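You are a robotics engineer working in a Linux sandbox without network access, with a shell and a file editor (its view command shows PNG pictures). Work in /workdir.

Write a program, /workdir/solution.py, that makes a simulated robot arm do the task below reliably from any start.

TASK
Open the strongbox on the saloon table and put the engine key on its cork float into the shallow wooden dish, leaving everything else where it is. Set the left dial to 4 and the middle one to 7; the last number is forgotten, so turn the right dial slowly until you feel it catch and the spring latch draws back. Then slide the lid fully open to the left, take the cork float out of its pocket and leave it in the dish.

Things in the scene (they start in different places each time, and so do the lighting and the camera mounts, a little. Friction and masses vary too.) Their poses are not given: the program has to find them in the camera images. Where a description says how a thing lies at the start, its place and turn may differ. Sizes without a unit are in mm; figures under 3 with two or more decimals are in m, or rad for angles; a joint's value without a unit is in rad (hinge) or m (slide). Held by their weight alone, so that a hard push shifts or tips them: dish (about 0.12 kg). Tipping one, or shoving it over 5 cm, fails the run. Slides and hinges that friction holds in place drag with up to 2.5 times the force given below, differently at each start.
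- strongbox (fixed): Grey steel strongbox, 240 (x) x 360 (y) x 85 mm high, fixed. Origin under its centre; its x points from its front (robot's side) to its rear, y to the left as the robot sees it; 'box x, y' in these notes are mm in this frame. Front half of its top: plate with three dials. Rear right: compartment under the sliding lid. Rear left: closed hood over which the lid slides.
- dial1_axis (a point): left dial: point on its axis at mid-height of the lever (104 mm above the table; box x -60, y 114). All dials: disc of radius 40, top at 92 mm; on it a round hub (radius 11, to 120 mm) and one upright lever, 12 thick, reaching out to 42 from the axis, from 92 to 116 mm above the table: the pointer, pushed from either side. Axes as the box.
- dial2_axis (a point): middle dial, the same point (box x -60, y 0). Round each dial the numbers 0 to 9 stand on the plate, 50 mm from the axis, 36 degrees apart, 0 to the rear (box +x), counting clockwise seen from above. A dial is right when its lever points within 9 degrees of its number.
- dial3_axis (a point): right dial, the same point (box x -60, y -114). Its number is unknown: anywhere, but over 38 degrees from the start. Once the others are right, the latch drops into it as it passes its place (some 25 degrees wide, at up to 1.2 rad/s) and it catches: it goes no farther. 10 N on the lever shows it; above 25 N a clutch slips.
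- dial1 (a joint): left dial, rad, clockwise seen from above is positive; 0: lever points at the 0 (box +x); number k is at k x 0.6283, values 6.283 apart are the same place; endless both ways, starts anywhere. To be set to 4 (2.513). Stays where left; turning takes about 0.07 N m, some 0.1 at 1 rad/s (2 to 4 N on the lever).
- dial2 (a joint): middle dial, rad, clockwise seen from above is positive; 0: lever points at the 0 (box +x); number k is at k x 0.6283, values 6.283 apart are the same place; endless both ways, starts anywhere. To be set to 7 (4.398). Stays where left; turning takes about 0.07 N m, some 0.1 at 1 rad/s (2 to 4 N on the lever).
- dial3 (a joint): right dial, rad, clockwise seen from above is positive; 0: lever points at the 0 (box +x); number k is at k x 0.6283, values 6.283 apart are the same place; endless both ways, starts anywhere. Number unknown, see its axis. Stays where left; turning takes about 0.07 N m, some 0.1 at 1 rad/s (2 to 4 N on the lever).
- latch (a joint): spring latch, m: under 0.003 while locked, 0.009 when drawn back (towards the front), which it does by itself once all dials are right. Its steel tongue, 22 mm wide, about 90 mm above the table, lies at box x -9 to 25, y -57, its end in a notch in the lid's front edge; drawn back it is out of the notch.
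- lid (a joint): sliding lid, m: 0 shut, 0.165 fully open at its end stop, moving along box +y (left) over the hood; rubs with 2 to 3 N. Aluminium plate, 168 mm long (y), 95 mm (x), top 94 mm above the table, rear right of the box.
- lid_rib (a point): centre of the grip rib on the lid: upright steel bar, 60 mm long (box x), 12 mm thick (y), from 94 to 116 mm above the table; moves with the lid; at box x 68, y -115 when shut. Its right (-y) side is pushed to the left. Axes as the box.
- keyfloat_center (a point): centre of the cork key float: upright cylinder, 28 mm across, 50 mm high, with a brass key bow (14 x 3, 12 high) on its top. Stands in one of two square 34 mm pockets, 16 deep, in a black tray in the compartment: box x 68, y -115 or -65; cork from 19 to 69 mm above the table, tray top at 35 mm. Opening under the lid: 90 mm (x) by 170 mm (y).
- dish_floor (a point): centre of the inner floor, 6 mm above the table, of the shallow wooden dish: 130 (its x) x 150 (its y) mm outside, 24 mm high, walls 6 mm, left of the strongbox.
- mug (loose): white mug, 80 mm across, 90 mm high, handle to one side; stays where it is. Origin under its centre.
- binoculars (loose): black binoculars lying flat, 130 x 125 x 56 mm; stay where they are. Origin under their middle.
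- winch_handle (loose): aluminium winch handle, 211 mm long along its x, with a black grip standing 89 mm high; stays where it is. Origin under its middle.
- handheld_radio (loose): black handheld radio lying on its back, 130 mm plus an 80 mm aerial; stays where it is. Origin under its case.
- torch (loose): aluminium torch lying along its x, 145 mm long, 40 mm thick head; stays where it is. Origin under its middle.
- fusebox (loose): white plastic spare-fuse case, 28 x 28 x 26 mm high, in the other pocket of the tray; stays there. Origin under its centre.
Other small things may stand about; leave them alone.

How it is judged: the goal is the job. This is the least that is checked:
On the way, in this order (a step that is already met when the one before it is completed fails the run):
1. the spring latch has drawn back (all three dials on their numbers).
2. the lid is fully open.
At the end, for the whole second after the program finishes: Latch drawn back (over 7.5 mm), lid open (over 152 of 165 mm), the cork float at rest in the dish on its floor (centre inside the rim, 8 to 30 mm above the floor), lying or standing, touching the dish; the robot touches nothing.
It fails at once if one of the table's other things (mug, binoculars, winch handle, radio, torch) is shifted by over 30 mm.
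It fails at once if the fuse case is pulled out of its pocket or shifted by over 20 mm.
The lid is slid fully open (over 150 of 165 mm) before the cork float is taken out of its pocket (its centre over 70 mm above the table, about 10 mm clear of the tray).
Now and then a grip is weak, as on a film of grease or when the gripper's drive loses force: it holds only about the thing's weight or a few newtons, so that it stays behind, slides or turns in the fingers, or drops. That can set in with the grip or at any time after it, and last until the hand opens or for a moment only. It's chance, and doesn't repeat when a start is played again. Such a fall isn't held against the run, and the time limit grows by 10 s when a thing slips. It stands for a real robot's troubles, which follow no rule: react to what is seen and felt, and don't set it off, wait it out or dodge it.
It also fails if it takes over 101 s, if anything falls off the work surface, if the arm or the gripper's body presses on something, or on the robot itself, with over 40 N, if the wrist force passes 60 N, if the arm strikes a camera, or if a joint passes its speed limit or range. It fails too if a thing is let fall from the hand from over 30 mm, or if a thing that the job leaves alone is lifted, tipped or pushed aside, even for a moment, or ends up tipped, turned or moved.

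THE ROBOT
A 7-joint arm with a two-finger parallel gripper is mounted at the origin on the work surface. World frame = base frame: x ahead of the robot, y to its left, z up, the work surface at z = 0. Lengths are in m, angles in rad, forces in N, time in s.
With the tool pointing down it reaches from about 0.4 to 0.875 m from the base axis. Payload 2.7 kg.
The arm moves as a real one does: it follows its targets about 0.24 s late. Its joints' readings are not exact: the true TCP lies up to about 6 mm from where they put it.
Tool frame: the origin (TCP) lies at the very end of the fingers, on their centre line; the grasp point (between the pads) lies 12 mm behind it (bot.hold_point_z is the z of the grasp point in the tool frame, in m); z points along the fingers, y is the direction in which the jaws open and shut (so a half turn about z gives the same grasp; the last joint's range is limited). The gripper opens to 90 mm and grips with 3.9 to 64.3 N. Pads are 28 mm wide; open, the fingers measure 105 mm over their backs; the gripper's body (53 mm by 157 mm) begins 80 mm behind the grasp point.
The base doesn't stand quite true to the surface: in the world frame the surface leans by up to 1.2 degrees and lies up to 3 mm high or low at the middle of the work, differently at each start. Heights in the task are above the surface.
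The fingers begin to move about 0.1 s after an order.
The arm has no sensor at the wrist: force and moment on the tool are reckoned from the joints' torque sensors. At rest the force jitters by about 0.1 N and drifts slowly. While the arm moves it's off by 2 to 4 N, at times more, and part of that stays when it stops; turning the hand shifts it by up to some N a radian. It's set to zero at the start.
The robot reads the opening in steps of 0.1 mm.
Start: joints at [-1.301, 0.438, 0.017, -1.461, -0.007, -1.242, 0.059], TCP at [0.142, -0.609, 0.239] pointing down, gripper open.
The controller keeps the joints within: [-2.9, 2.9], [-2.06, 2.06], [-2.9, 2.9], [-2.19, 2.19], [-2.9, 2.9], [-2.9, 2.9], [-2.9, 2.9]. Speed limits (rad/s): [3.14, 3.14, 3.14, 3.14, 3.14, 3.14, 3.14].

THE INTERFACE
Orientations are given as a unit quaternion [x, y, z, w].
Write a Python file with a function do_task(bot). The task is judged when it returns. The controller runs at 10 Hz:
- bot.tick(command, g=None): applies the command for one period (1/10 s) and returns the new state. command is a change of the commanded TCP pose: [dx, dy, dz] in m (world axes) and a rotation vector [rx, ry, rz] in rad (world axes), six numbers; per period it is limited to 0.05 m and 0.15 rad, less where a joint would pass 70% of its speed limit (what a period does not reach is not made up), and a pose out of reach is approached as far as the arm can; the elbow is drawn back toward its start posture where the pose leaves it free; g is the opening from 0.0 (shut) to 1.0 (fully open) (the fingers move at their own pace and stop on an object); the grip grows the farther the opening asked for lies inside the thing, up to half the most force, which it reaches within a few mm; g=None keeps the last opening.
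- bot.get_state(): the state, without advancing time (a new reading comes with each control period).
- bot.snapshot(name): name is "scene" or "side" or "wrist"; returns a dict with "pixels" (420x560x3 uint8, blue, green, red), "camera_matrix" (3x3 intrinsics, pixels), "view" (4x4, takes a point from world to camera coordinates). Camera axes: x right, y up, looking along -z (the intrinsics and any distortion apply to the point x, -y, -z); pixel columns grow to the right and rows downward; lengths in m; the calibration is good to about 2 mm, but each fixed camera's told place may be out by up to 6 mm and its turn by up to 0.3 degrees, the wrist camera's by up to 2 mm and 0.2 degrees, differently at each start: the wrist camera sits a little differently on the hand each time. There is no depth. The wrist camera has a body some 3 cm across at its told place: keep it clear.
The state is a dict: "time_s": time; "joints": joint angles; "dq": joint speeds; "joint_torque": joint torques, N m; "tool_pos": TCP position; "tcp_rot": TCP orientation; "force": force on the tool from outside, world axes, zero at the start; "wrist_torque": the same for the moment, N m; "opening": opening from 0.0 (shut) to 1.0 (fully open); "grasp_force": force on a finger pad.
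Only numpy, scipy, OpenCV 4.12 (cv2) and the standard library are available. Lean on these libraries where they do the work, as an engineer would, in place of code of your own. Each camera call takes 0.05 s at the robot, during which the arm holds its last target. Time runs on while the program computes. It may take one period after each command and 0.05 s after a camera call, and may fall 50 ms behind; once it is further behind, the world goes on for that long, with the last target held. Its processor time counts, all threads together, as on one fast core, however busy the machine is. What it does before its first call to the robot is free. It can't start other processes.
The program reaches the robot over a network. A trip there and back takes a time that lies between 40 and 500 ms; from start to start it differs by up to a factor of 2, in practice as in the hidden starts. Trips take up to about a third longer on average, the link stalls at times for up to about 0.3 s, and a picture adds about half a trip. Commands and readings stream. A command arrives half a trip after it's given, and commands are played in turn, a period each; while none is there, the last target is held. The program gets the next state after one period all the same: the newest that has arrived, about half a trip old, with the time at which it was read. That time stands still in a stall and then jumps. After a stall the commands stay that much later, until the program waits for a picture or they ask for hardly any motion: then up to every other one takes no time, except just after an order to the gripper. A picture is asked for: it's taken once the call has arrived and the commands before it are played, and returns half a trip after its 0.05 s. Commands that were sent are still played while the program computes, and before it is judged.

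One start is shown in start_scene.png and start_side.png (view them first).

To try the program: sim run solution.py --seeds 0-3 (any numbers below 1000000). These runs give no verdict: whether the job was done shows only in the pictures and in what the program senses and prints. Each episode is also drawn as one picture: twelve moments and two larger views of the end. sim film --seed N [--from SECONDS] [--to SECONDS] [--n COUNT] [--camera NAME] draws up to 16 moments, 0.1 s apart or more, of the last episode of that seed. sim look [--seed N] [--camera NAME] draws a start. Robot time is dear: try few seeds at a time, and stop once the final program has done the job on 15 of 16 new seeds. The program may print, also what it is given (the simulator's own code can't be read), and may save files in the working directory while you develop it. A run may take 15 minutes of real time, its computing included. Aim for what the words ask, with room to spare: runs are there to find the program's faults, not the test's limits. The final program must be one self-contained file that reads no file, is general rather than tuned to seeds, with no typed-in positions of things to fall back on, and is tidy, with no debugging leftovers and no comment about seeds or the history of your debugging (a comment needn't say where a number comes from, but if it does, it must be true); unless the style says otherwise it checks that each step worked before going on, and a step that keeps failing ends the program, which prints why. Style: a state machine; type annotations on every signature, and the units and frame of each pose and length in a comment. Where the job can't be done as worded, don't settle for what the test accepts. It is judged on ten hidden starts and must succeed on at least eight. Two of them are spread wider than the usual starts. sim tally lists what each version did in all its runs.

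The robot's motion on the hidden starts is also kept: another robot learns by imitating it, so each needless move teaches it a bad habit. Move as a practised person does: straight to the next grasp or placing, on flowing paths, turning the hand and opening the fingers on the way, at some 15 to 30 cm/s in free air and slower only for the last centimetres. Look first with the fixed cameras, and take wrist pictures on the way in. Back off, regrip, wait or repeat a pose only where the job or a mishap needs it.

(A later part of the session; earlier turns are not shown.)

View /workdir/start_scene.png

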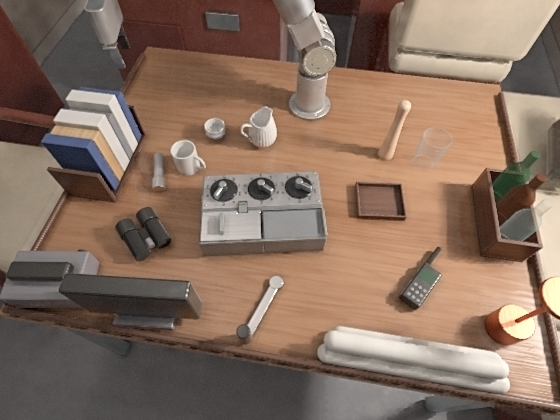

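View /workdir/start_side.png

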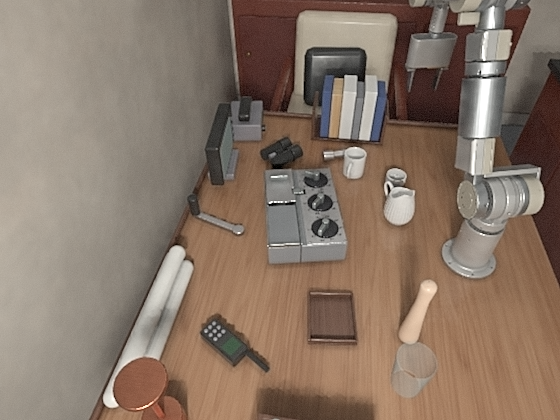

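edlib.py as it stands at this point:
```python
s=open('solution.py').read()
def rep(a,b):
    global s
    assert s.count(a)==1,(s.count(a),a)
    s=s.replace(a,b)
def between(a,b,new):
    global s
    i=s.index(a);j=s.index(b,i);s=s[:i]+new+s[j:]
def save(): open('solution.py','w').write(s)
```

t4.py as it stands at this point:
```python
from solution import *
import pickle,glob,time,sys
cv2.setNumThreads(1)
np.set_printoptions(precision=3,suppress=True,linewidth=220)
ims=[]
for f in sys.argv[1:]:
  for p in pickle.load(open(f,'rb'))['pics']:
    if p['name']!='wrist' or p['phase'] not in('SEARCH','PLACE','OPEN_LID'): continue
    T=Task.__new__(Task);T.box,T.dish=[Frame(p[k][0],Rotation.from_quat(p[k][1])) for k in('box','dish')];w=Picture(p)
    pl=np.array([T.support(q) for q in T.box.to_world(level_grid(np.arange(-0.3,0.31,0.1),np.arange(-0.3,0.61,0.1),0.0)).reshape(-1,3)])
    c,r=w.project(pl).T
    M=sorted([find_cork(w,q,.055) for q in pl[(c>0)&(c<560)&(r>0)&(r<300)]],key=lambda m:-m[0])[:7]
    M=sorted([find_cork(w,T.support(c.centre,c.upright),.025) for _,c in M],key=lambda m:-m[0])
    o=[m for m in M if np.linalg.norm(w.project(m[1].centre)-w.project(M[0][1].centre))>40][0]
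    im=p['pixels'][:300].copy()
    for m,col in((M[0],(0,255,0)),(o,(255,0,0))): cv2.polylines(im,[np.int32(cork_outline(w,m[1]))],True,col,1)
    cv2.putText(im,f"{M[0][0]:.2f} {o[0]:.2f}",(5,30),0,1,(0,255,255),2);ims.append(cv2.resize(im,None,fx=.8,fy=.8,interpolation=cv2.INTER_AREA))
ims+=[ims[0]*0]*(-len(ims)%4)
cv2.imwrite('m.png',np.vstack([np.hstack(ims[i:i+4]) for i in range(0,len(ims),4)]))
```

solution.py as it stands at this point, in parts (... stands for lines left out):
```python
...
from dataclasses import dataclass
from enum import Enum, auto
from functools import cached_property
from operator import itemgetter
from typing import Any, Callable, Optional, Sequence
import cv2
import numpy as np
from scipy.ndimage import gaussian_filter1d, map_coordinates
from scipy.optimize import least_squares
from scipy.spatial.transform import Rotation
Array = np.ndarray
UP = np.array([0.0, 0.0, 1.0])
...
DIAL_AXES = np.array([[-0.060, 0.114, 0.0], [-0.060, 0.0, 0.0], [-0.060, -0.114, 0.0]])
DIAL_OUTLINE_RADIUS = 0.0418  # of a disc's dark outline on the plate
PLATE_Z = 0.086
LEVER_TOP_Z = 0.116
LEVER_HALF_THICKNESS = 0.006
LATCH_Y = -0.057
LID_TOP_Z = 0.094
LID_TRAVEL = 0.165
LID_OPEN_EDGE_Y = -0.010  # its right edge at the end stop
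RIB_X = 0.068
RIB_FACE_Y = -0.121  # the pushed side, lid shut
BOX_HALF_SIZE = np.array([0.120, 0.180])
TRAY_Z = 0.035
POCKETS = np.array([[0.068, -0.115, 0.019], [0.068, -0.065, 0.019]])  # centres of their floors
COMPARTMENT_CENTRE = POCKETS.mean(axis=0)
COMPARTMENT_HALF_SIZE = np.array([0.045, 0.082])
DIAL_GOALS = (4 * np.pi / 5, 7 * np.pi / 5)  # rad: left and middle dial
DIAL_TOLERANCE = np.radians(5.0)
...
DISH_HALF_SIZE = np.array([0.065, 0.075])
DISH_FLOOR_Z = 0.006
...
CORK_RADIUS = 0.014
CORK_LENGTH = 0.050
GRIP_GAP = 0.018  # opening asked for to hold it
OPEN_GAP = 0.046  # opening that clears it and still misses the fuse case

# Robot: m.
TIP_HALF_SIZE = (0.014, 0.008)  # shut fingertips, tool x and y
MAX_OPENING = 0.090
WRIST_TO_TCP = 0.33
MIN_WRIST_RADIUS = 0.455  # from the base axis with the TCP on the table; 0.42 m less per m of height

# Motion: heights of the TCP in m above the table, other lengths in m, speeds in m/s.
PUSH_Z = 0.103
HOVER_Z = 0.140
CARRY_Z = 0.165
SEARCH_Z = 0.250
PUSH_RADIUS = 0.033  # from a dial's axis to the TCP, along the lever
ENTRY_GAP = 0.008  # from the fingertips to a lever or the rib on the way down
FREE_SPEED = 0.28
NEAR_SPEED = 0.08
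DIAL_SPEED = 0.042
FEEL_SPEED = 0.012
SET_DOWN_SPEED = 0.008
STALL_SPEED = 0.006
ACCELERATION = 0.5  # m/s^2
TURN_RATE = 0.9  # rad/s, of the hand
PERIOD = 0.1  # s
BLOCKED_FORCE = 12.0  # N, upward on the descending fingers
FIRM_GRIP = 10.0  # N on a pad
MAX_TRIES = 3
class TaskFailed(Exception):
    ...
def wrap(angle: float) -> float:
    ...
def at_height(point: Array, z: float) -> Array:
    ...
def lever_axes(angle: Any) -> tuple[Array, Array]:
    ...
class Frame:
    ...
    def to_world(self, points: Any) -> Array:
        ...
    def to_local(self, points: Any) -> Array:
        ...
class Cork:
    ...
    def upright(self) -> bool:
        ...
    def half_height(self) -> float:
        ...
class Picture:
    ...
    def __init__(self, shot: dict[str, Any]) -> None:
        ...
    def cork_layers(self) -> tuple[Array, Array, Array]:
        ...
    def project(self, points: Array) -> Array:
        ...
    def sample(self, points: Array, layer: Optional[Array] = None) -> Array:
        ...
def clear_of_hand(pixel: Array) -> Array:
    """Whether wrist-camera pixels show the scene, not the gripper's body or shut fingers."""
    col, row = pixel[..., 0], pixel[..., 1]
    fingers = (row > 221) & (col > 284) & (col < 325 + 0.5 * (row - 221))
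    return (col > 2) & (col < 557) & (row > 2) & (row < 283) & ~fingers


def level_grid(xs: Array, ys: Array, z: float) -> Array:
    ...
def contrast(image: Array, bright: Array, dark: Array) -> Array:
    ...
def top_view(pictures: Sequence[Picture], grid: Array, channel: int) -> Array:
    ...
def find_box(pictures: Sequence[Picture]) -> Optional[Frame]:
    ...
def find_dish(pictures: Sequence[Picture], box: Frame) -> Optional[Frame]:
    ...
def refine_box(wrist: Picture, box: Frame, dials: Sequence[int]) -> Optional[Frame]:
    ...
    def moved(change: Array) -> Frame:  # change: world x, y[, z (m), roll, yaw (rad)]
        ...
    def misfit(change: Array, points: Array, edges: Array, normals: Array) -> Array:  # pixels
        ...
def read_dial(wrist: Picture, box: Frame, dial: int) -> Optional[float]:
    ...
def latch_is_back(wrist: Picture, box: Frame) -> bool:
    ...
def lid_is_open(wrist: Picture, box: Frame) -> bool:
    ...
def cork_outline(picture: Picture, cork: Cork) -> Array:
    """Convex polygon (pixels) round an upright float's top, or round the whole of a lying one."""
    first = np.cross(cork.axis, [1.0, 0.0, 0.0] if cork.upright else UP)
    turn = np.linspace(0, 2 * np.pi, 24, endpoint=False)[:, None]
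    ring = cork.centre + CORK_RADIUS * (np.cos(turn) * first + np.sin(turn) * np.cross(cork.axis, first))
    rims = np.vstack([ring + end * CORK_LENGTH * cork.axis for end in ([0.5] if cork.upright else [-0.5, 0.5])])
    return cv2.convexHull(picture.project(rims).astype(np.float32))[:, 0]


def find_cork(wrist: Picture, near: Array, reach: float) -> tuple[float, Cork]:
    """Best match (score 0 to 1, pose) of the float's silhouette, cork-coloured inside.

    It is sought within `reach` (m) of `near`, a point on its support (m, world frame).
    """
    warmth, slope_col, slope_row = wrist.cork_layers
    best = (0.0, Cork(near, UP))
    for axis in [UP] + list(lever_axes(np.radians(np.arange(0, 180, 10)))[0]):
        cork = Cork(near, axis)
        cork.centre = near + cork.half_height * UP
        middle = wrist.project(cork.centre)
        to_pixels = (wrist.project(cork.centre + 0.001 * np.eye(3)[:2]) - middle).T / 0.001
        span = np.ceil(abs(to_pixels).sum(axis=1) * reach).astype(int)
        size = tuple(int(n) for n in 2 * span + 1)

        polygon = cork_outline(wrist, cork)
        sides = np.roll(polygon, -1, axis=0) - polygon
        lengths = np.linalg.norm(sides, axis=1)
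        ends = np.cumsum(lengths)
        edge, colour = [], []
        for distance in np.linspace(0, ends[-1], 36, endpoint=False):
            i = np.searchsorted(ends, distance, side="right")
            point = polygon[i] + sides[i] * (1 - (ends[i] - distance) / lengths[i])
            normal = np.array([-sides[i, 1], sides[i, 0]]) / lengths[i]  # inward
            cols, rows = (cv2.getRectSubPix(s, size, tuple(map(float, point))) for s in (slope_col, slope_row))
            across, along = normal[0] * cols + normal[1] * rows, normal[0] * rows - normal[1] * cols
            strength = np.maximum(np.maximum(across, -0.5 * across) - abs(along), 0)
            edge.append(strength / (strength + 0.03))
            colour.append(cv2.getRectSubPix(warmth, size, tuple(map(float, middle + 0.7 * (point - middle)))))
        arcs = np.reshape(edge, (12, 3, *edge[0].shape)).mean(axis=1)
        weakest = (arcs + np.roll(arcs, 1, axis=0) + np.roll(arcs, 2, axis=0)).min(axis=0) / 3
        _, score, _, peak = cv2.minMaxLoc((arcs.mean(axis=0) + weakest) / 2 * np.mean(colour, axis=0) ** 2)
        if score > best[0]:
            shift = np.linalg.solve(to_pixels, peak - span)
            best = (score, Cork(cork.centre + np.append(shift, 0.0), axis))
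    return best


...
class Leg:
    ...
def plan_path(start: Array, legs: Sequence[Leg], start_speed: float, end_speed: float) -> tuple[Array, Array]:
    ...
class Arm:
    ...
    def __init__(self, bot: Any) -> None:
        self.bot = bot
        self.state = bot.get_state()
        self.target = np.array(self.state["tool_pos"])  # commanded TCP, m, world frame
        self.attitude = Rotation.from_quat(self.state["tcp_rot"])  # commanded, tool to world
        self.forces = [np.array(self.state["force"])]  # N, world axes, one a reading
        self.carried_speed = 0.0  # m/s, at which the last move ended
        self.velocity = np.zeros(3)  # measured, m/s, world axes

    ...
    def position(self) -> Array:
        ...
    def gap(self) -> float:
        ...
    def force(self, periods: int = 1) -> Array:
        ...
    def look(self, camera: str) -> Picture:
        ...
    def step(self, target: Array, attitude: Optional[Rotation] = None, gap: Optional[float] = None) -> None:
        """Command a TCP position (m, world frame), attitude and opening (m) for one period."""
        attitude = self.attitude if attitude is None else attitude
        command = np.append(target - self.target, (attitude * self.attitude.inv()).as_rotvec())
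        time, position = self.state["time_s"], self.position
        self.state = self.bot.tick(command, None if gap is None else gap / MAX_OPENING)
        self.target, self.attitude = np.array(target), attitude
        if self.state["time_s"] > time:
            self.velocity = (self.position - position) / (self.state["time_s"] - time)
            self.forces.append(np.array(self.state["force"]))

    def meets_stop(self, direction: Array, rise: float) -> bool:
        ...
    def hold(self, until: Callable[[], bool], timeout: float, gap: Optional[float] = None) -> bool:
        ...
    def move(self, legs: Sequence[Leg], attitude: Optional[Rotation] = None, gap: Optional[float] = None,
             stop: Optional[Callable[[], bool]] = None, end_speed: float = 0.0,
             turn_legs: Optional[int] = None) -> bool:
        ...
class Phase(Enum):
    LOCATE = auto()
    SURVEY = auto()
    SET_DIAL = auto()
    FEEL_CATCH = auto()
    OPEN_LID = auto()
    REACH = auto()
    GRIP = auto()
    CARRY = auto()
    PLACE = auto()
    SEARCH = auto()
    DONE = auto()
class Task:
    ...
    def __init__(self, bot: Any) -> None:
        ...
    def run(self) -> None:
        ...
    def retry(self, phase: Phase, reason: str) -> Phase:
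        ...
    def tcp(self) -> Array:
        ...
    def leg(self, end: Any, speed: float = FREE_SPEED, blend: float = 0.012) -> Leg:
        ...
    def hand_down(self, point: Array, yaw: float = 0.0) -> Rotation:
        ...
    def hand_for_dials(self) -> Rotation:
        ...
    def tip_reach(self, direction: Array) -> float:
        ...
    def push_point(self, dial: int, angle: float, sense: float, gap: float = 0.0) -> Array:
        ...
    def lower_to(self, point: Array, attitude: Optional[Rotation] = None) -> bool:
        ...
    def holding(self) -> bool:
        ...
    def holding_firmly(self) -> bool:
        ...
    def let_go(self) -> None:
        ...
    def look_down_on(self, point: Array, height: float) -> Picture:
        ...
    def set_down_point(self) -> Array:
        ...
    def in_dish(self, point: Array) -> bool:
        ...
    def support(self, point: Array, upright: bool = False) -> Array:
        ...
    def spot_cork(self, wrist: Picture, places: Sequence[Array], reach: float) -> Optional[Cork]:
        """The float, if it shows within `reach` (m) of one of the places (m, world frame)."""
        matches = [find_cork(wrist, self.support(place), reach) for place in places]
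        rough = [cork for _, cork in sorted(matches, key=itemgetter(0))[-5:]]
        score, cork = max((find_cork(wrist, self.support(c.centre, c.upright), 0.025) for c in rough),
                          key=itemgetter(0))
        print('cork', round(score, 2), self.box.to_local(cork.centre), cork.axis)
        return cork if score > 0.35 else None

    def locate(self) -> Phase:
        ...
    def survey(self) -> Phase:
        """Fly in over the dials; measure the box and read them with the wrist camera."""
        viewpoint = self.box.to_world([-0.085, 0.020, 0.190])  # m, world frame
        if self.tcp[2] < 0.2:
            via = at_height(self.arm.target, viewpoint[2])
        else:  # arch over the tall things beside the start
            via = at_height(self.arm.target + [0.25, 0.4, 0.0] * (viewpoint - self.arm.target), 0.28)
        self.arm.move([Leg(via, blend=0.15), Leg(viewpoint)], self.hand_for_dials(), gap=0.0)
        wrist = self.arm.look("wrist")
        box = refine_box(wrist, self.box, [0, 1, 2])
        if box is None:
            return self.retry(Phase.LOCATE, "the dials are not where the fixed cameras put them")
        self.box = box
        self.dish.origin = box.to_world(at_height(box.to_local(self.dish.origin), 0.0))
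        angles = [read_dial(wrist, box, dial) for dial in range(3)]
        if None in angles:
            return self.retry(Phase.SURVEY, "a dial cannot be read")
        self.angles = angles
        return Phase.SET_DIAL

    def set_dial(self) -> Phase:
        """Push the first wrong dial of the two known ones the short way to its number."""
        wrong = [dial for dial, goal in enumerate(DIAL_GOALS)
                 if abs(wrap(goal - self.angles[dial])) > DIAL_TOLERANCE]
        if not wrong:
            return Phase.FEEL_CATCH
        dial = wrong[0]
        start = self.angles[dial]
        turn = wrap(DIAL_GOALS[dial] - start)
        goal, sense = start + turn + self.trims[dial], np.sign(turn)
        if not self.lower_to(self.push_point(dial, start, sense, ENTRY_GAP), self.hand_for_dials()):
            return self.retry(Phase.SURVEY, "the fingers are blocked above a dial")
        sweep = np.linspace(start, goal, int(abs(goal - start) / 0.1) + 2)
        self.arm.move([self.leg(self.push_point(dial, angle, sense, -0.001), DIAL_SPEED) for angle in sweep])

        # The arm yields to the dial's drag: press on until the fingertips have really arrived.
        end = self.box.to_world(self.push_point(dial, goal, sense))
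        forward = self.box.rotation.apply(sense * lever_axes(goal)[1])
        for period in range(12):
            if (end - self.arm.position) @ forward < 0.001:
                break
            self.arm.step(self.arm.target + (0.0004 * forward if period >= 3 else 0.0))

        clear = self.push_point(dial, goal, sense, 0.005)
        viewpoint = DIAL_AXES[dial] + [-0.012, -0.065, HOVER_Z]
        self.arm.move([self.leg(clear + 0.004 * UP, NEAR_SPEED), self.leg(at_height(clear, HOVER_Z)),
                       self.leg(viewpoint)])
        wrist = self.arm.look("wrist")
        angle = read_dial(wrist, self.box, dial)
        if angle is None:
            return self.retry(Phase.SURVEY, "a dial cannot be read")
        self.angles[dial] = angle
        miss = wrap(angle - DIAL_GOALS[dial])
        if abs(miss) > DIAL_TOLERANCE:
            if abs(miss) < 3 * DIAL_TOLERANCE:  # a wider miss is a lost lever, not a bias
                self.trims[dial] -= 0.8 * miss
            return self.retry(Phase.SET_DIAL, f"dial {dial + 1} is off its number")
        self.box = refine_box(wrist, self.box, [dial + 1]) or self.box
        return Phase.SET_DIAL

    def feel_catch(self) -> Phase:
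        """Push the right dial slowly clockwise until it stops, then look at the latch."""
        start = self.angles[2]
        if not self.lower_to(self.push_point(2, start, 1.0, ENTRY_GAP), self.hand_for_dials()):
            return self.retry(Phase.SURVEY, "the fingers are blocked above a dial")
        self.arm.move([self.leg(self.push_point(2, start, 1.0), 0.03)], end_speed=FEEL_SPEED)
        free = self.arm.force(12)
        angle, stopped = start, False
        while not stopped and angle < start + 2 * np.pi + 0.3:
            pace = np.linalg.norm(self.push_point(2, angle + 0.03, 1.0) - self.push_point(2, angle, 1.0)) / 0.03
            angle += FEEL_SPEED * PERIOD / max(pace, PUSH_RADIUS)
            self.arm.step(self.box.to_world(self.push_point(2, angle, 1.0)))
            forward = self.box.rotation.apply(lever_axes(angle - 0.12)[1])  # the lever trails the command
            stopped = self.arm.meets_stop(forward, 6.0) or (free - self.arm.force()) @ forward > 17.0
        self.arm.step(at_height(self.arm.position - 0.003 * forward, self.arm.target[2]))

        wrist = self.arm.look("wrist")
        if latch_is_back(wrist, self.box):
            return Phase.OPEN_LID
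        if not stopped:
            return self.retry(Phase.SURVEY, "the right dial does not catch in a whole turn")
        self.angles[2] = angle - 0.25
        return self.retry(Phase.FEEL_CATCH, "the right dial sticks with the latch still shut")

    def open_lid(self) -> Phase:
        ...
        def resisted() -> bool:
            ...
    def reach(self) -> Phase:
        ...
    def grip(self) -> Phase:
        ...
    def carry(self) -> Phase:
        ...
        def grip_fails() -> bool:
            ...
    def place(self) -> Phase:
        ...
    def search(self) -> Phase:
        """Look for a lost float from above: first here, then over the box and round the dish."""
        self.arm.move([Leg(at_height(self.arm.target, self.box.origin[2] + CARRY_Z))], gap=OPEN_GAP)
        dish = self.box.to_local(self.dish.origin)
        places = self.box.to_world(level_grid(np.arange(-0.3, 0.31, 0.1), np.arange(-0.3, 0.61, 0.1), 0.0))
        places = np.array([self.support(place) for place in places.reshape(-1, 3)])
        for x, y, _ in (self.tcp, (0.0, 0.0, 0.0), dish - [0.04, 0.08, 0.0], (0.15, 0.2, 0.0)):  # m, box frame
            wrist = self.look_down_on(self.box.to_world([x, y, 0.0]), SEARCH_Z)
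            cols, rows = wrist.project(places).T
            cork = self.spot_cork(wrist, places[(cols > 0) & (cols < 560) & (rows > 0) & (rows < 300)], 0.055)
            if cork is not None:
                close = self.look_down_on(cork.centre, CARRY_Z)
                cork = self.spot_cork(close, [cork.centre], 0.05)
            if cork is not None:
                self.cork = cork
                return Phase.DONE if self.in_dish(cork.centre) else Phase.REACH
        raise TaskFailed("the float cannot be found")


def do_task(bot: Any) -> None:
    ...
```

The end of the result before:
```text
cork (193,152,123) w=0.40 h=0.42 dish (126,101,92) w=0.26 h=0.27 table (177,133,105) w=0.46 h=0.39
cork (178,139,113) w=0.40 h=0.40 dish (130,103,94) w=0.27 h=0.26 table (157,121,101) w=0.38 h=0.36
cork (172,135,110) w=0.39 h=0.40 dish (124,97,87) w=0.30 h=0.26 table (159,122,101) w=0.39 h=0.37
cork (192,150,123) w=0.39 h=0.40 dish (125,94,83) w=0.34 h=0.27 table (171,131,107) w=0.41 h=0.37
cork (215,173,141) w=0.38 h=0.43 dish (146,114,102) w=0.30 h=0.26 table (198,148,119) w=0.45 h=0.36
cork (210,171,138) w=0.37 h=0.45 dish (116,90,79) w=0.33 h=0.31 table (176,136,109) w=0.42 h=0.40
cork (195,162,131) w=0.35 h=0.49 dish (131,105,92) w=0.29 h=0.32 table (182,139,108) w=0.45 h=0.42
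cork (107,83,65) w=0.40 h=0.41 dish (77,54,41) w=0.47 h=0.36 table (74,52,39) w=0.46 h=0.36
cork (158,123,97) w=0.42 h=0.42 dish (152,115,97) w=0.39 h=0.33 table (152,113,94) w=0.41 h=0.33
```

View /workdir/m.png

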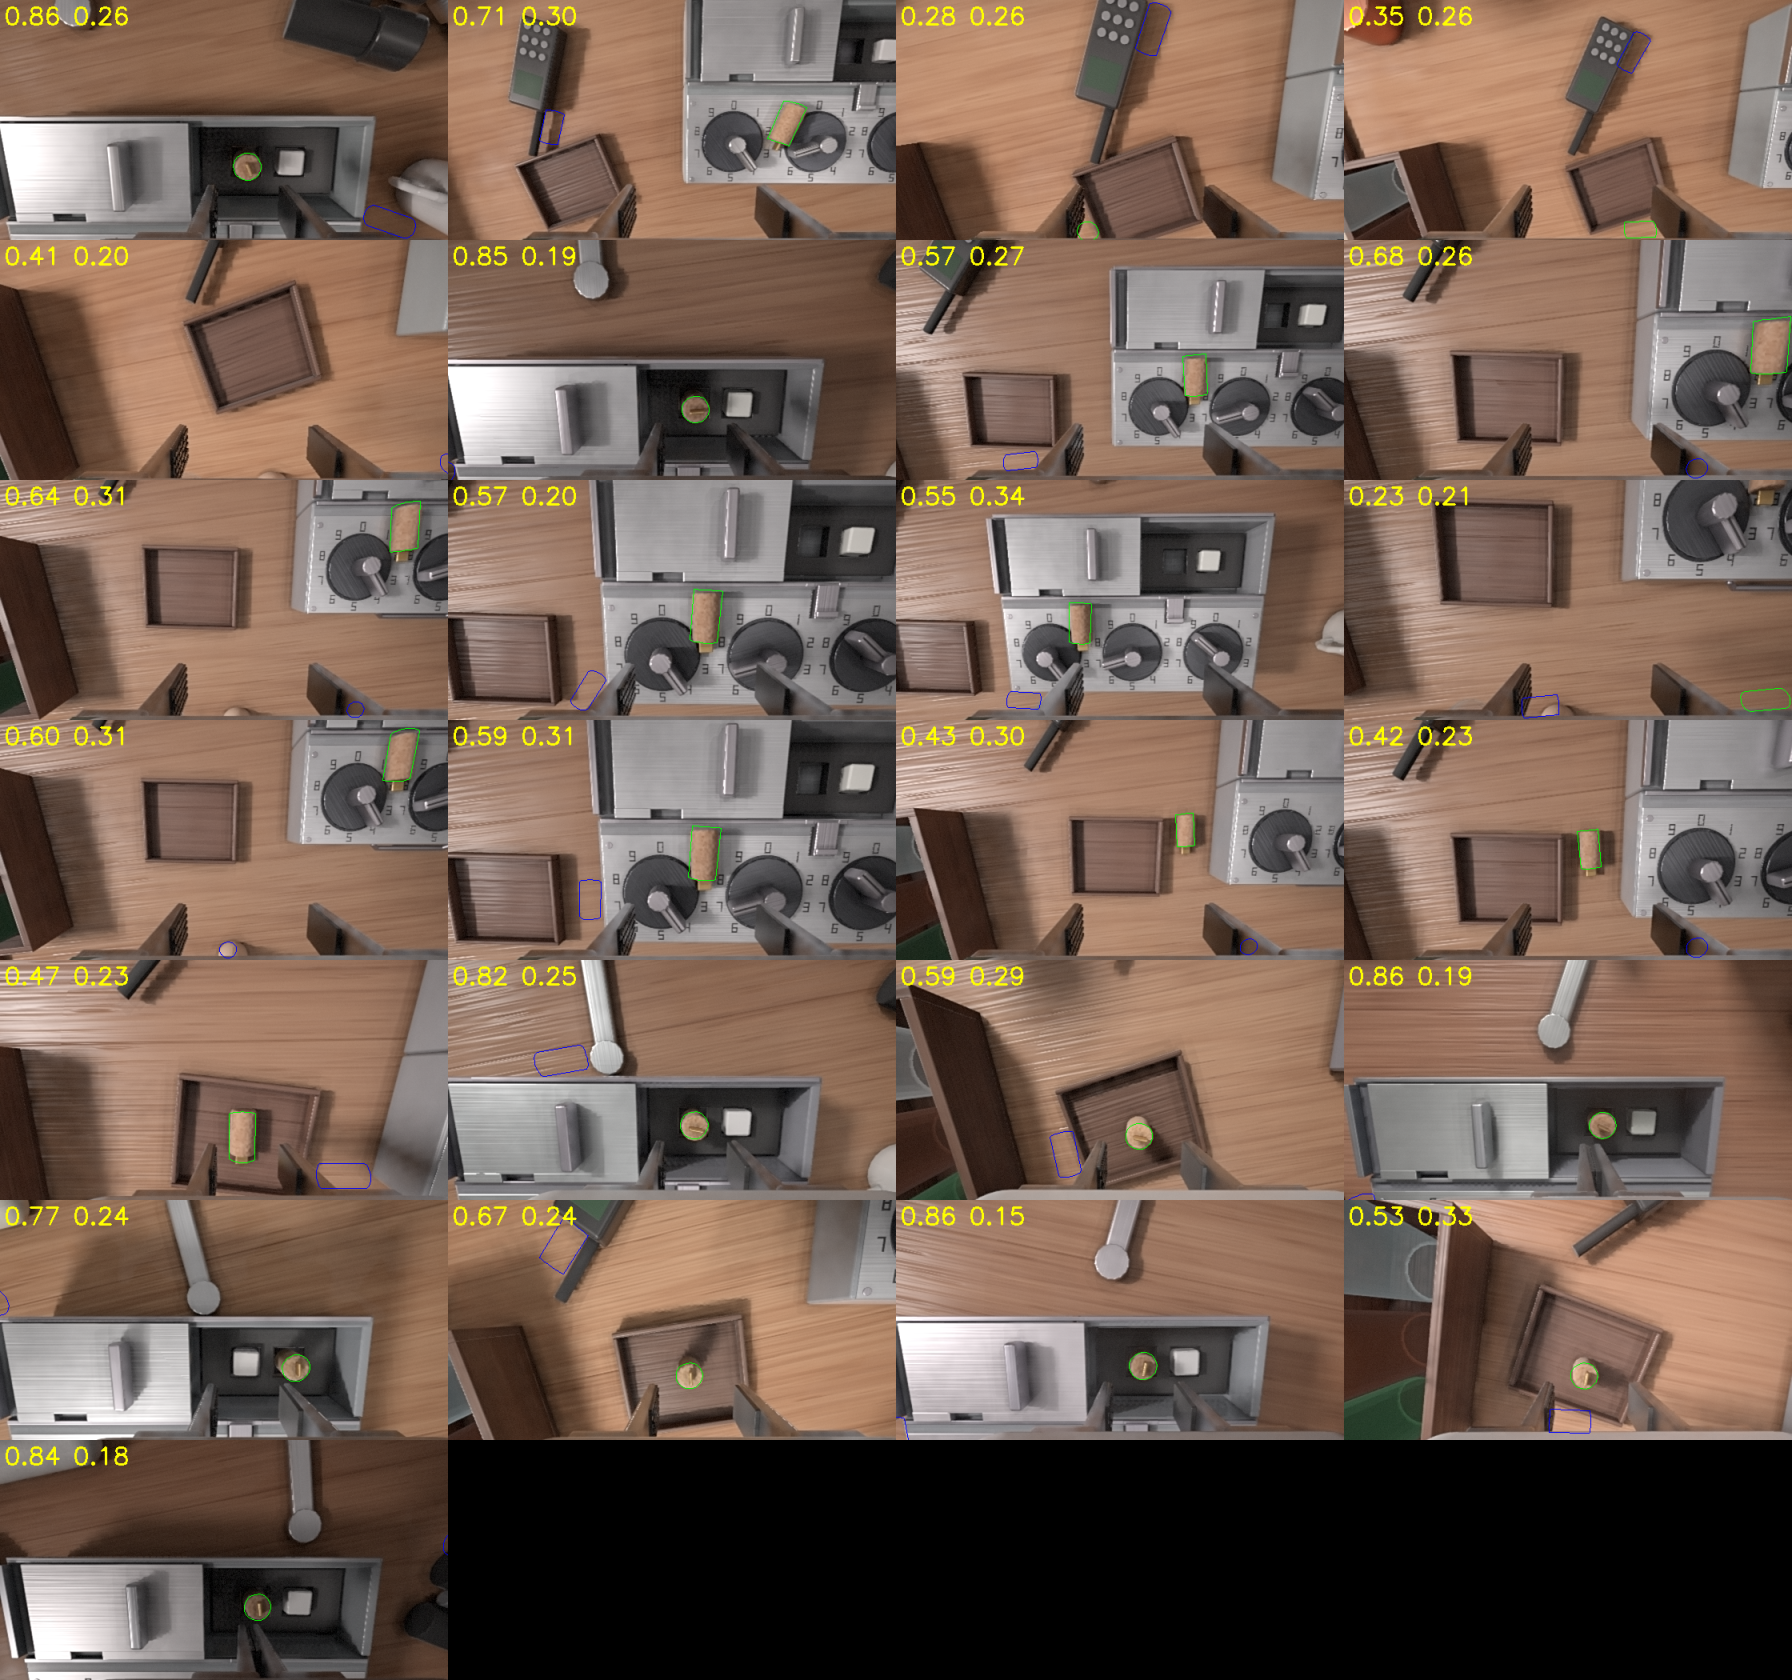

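```bash
cd /workdir; python3 - <<'E'
from edlib import *
between("    ring = cork.centre","    return cv2.convexHull",'''    ring = np.cos(turn) * first + np.sin(turn) * np.cross(cork.axis, first)
    half, bevel = CORK_LENGTH / 2, 0.002  # m
    sections = [(half, CORK_RADIUS)] if cork.upright else [
        (end * (half - bevel + cut), CORK_RADIUS - cut) for end in (-1, 1) for cut in (0.0005, bevel)]
    rims = np.vstack([cork.centre + offset * cork.axis + radius * ring for offset, radius in sections])
''')
rep("near: Array, reach: float) -> tuple[float, Cork]:","near: Array, reach: float, headings: int) -> tuple[float, Cork]:")
rep("a point on its support (m, world frame).\n","a point on its support (m, world frame),\n    upright and lying at a number of headings.\n")
rep("np.radians(np.arange(0, 180, 10))","np.linspace(0, np.pi, headings, endpoint=False)")
rep('''        _, score, _, peak = cv2.minMaxLoc((arcs.mean(axis=0) + weakest) / 2 * np.mean(colour, axis=0) ** 2)
''','''        scores = (arcs.mean(axis=0) + weakest) / 2 * np.mean(colour, axis=0) ** 2
        scores[middle[1] + np.arange(-span[1], span[1] + 1) > FINGERTIP_ROW + 22] = 0.0
        _, score, _, peak = cv2.minMaxLoc(scores)
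''')
rep("(row > 221) & (col > 284) & (col < 325 + 0.5 * (row - 221))","(row > FINGERTIP_ROW) & (col > 284) & (col < 325 + 0.5 * (row - FINGERTIP_ROW))")
rep("MAX_OPENING = 0.090\n","MAX_OPENING = 0.090\nFINGERTIP_ROW = 221  # pixels: the hand shows below this row of a wrist picture\n")
rep("self.support(place), reach)","self.support(place), reach, 15)")
rep("c.upright), 0.025)","c.upright), 0.025, 36)")
rep("[-5:]]","[-4:]]")
rep("        print('cork', round(score, 2), self.box.to_local(cork.centre), cork.axis)\n","")
rep("score > 0.35","score > 0.34")
between("        dish = self.box.to_local(self.dish.origin)\n        places","            cols, rows = wrist.project(places)",'''        box, dish = self.box.origin, self.dish.origin  # m, world frame
        grid = level_grid(box[0] + np.arange(-0.2, 0.21, 0.1), dish[1] + np.arange(-0.6, 0.01, 0.1), 0.0)
        places = np.array([self.support(place) for place in grid.reshape(-1, 3)])
        between = (box + 2 * dish) / 3
        for centre in (self.arm.target, between - [0.06, 0.0, 0.0], box, between + [0.15, 0.0, 0.0]):
            wrist = self.look_down_on(centre, SEARCH_Z)
''')
rep("(rows < 300)]","(rows < 280)]")
rep("[cork.centre], 0.05)","[cork.centre], 0.03)")
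rep("first here, then over the box and round the dish.","first here, then round the dish and the box.")
between("        while not stopped and angle","        self.arm.step(at_height(self.arm.position - 0.003",'''        while not stopped and angle < start + 2 * np.pi + 0.3:
            if self.arm.fresh:  # no pushing on blindly while the link stalls
                arc = np.linalg.norm(self.push_point(2, angle + 0.03, 1.0) - self.push_point(2, angle, 1.0))  # m
                angle += FEEL_SPEED * PERIOD / max(arc / 0.03, PUSH_RADIUS)
            self.arm.step(self.box.to_world(self.push_point(2, angle, 1.0)))
            forward = self.box.rotation.apply(lever_axes(angle - 0.12)[1])  # the lever trails the command
            under_way = angle > start + 0.4  # taking up the dial's drag feels like a stop
            stopped = (under_way and self.arm.meets_stop(forward, 6.0)) or (free - self.arm.force()) @ forward > 17.0
''')
rep('''        if self.state["time_s"] > time:
''','''        self.fresh = self.state["time_s"] > time
        if self.fresh:
''')
rep("        self.carried_speed = 0.0  # m/s","        self.fresh = True  # whether the last period brought a new reading\n        self.carried_speed = 0.0  # m/s")
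rep('''
        wrist = self.arm.look("wrist")
        if latch_is_back(wrist, self.box):''','''
        if latch_is_back(self.arm.look("wrist"), self.box):''')
save()
E
cat >> wrap.py <<'E'
_fc=find_cork;_sc=Task.spot_cork;_S=[]
def find_cork(*a):
    r=_fc(*a);_S.append(r[0]);return r
def _sp(self,*a):
    _S.clear();c=_sc(self,*a);print('  cork',round(max(_S),2),c and ((self.dish if self.in_dish(c.centre) else self.box).to_local(c.centre).round(3).tolist(),c.upright));return c
Task.spot_cork=_sp
E
sed -i 's/q,.055)/q,.055,15)/; s/,.025)/,.025,36)/' t4.py; python3 t4.py data/drop_* keep/*
(cat solution.py wrap.py; echo "DROPS=[(-0.2,.13),(0.16,.15)]"; cat drop.py) > devdrop.py; sim run devdrop.py --seeds 7-8
```

View /workdir/m.png

```text
seed 7: ran (62.93 s, 2.44 s of it while the program computed)
  peaks (forces smoothed over 0.04 s; joint_speed as a share of its limit): {'wrist_N': 23.51, 'joint_speed': 0.26}
  printed:
    0.0 LOCATE  [ 0.529  -0.0441  0.    ] [ 0.      0.     -0.0349]
    3.6 SURVEY [ -97. -177.   49.] [ 0.5288 -0.0463 -0.0009] [ 0.0171 -0.0003 -0.0324]
    8.5 SET_DIAL [  -1. -177.   49.] [ 0.53   -0.0467 -0.0009] [ 0.0171 -0.0003 -0.0324]
    15.1 SET_DIAL [-1.  3. 49.] [ 0.5283 -0.046  -0.0009] [ 0.0171 -0.0003 -0.0324]
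    31.6 FEEL_CATCH 
      cork 0.85 ([0.069, -0.067, 0.044], True)
    37.0 OPEN_LID 
    38.6 REACH 
    39.1 GRIP 
    Trying again: the float slips out of the fingers.
    40.2 CARRY 
      cork 0.89 ([0.066, -0.065, 0.044], True)
      cork 0.88 ([0.067, -0.066, 0.044], True)
    43.9 SEARCH 
    45.9 REACH 
    46.4 GRIP 
    Trying again: the float slips out of the fingers.
    48.8 CARRY 
      cork 0.57 ([-0.084, 0.232, 0.014], False)
      cork 0.56 ([-0.084, 0.232, 0.014], False)
    52.2 SEARCH 
    55.2 REACH 
    55.7 GRIP 
    58.1 CARRY 
      cork 0.61 ([0.001, -0.004, 0.02], False)
    61.2 PLACE 
    Done: the strongbox is open and the float is in the dish.
    id 96165
seed 8: stopped at 53.68 s: the force at the wrist passed 60 N (53.68 s, 2.28 s of it while the program computed)
  peaks (forces smoothed over 0.04 s; joint_speed as a share of its limit): {'wrist_N': 61.27, 'joint_speed': 0.26}
  printed:
    0.0 LOCATE  [ 0.5377 -0.1017  0.    ] [0.     0.     0.1047]
    3.4 SURVEY [ -48. -114.   20.] [ 0.5302 -0.0922 -0.001 ] [0.0005 0.     0.1333]
    7.5 SET_DIAL [   1. -114.   20.] [ 0.5308 -0.0934 -0.001 ] [0.0005 0.     0.1333]
    13.0 SET_DIAL [ 1. -1. 20.] [ 0.5299 -0.0928 -0.001 ] [0.0005 0.     0.1333]
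    29.9 FEEL_CATCH 
      cork 0.67 ([0.067, -0.115, 0.044], True)
    35.2 OPEN_LID 
    37.0 REACH 
    37.5 GRIP 
    Trying again: the float slips out of the fingers.
    38.6 CARRY 
      cork 0.86 ([0.066, -0.113, 0.044], True)
      cork 0.88 ([0.065, -0.114, 0.044], True)
    42.2 SEARCH 
    44.0 REACH 
    44.5 GRIP 
    Trying again: the float slips out of the fingers.
    46.9 CARRY 
      cork 0.76 ([-0.056, 0.349, 0.014], False)
      cork 0.78 ([-0.055, 0.347, 0.014], False)
    50.6 SEARCH 
    id 14639
seed 7 drawn, picture: /workdir/pics/film_18_7.png
seed 8 drawn, picture: /workdir/pics/film_18_8.png
2 run
```

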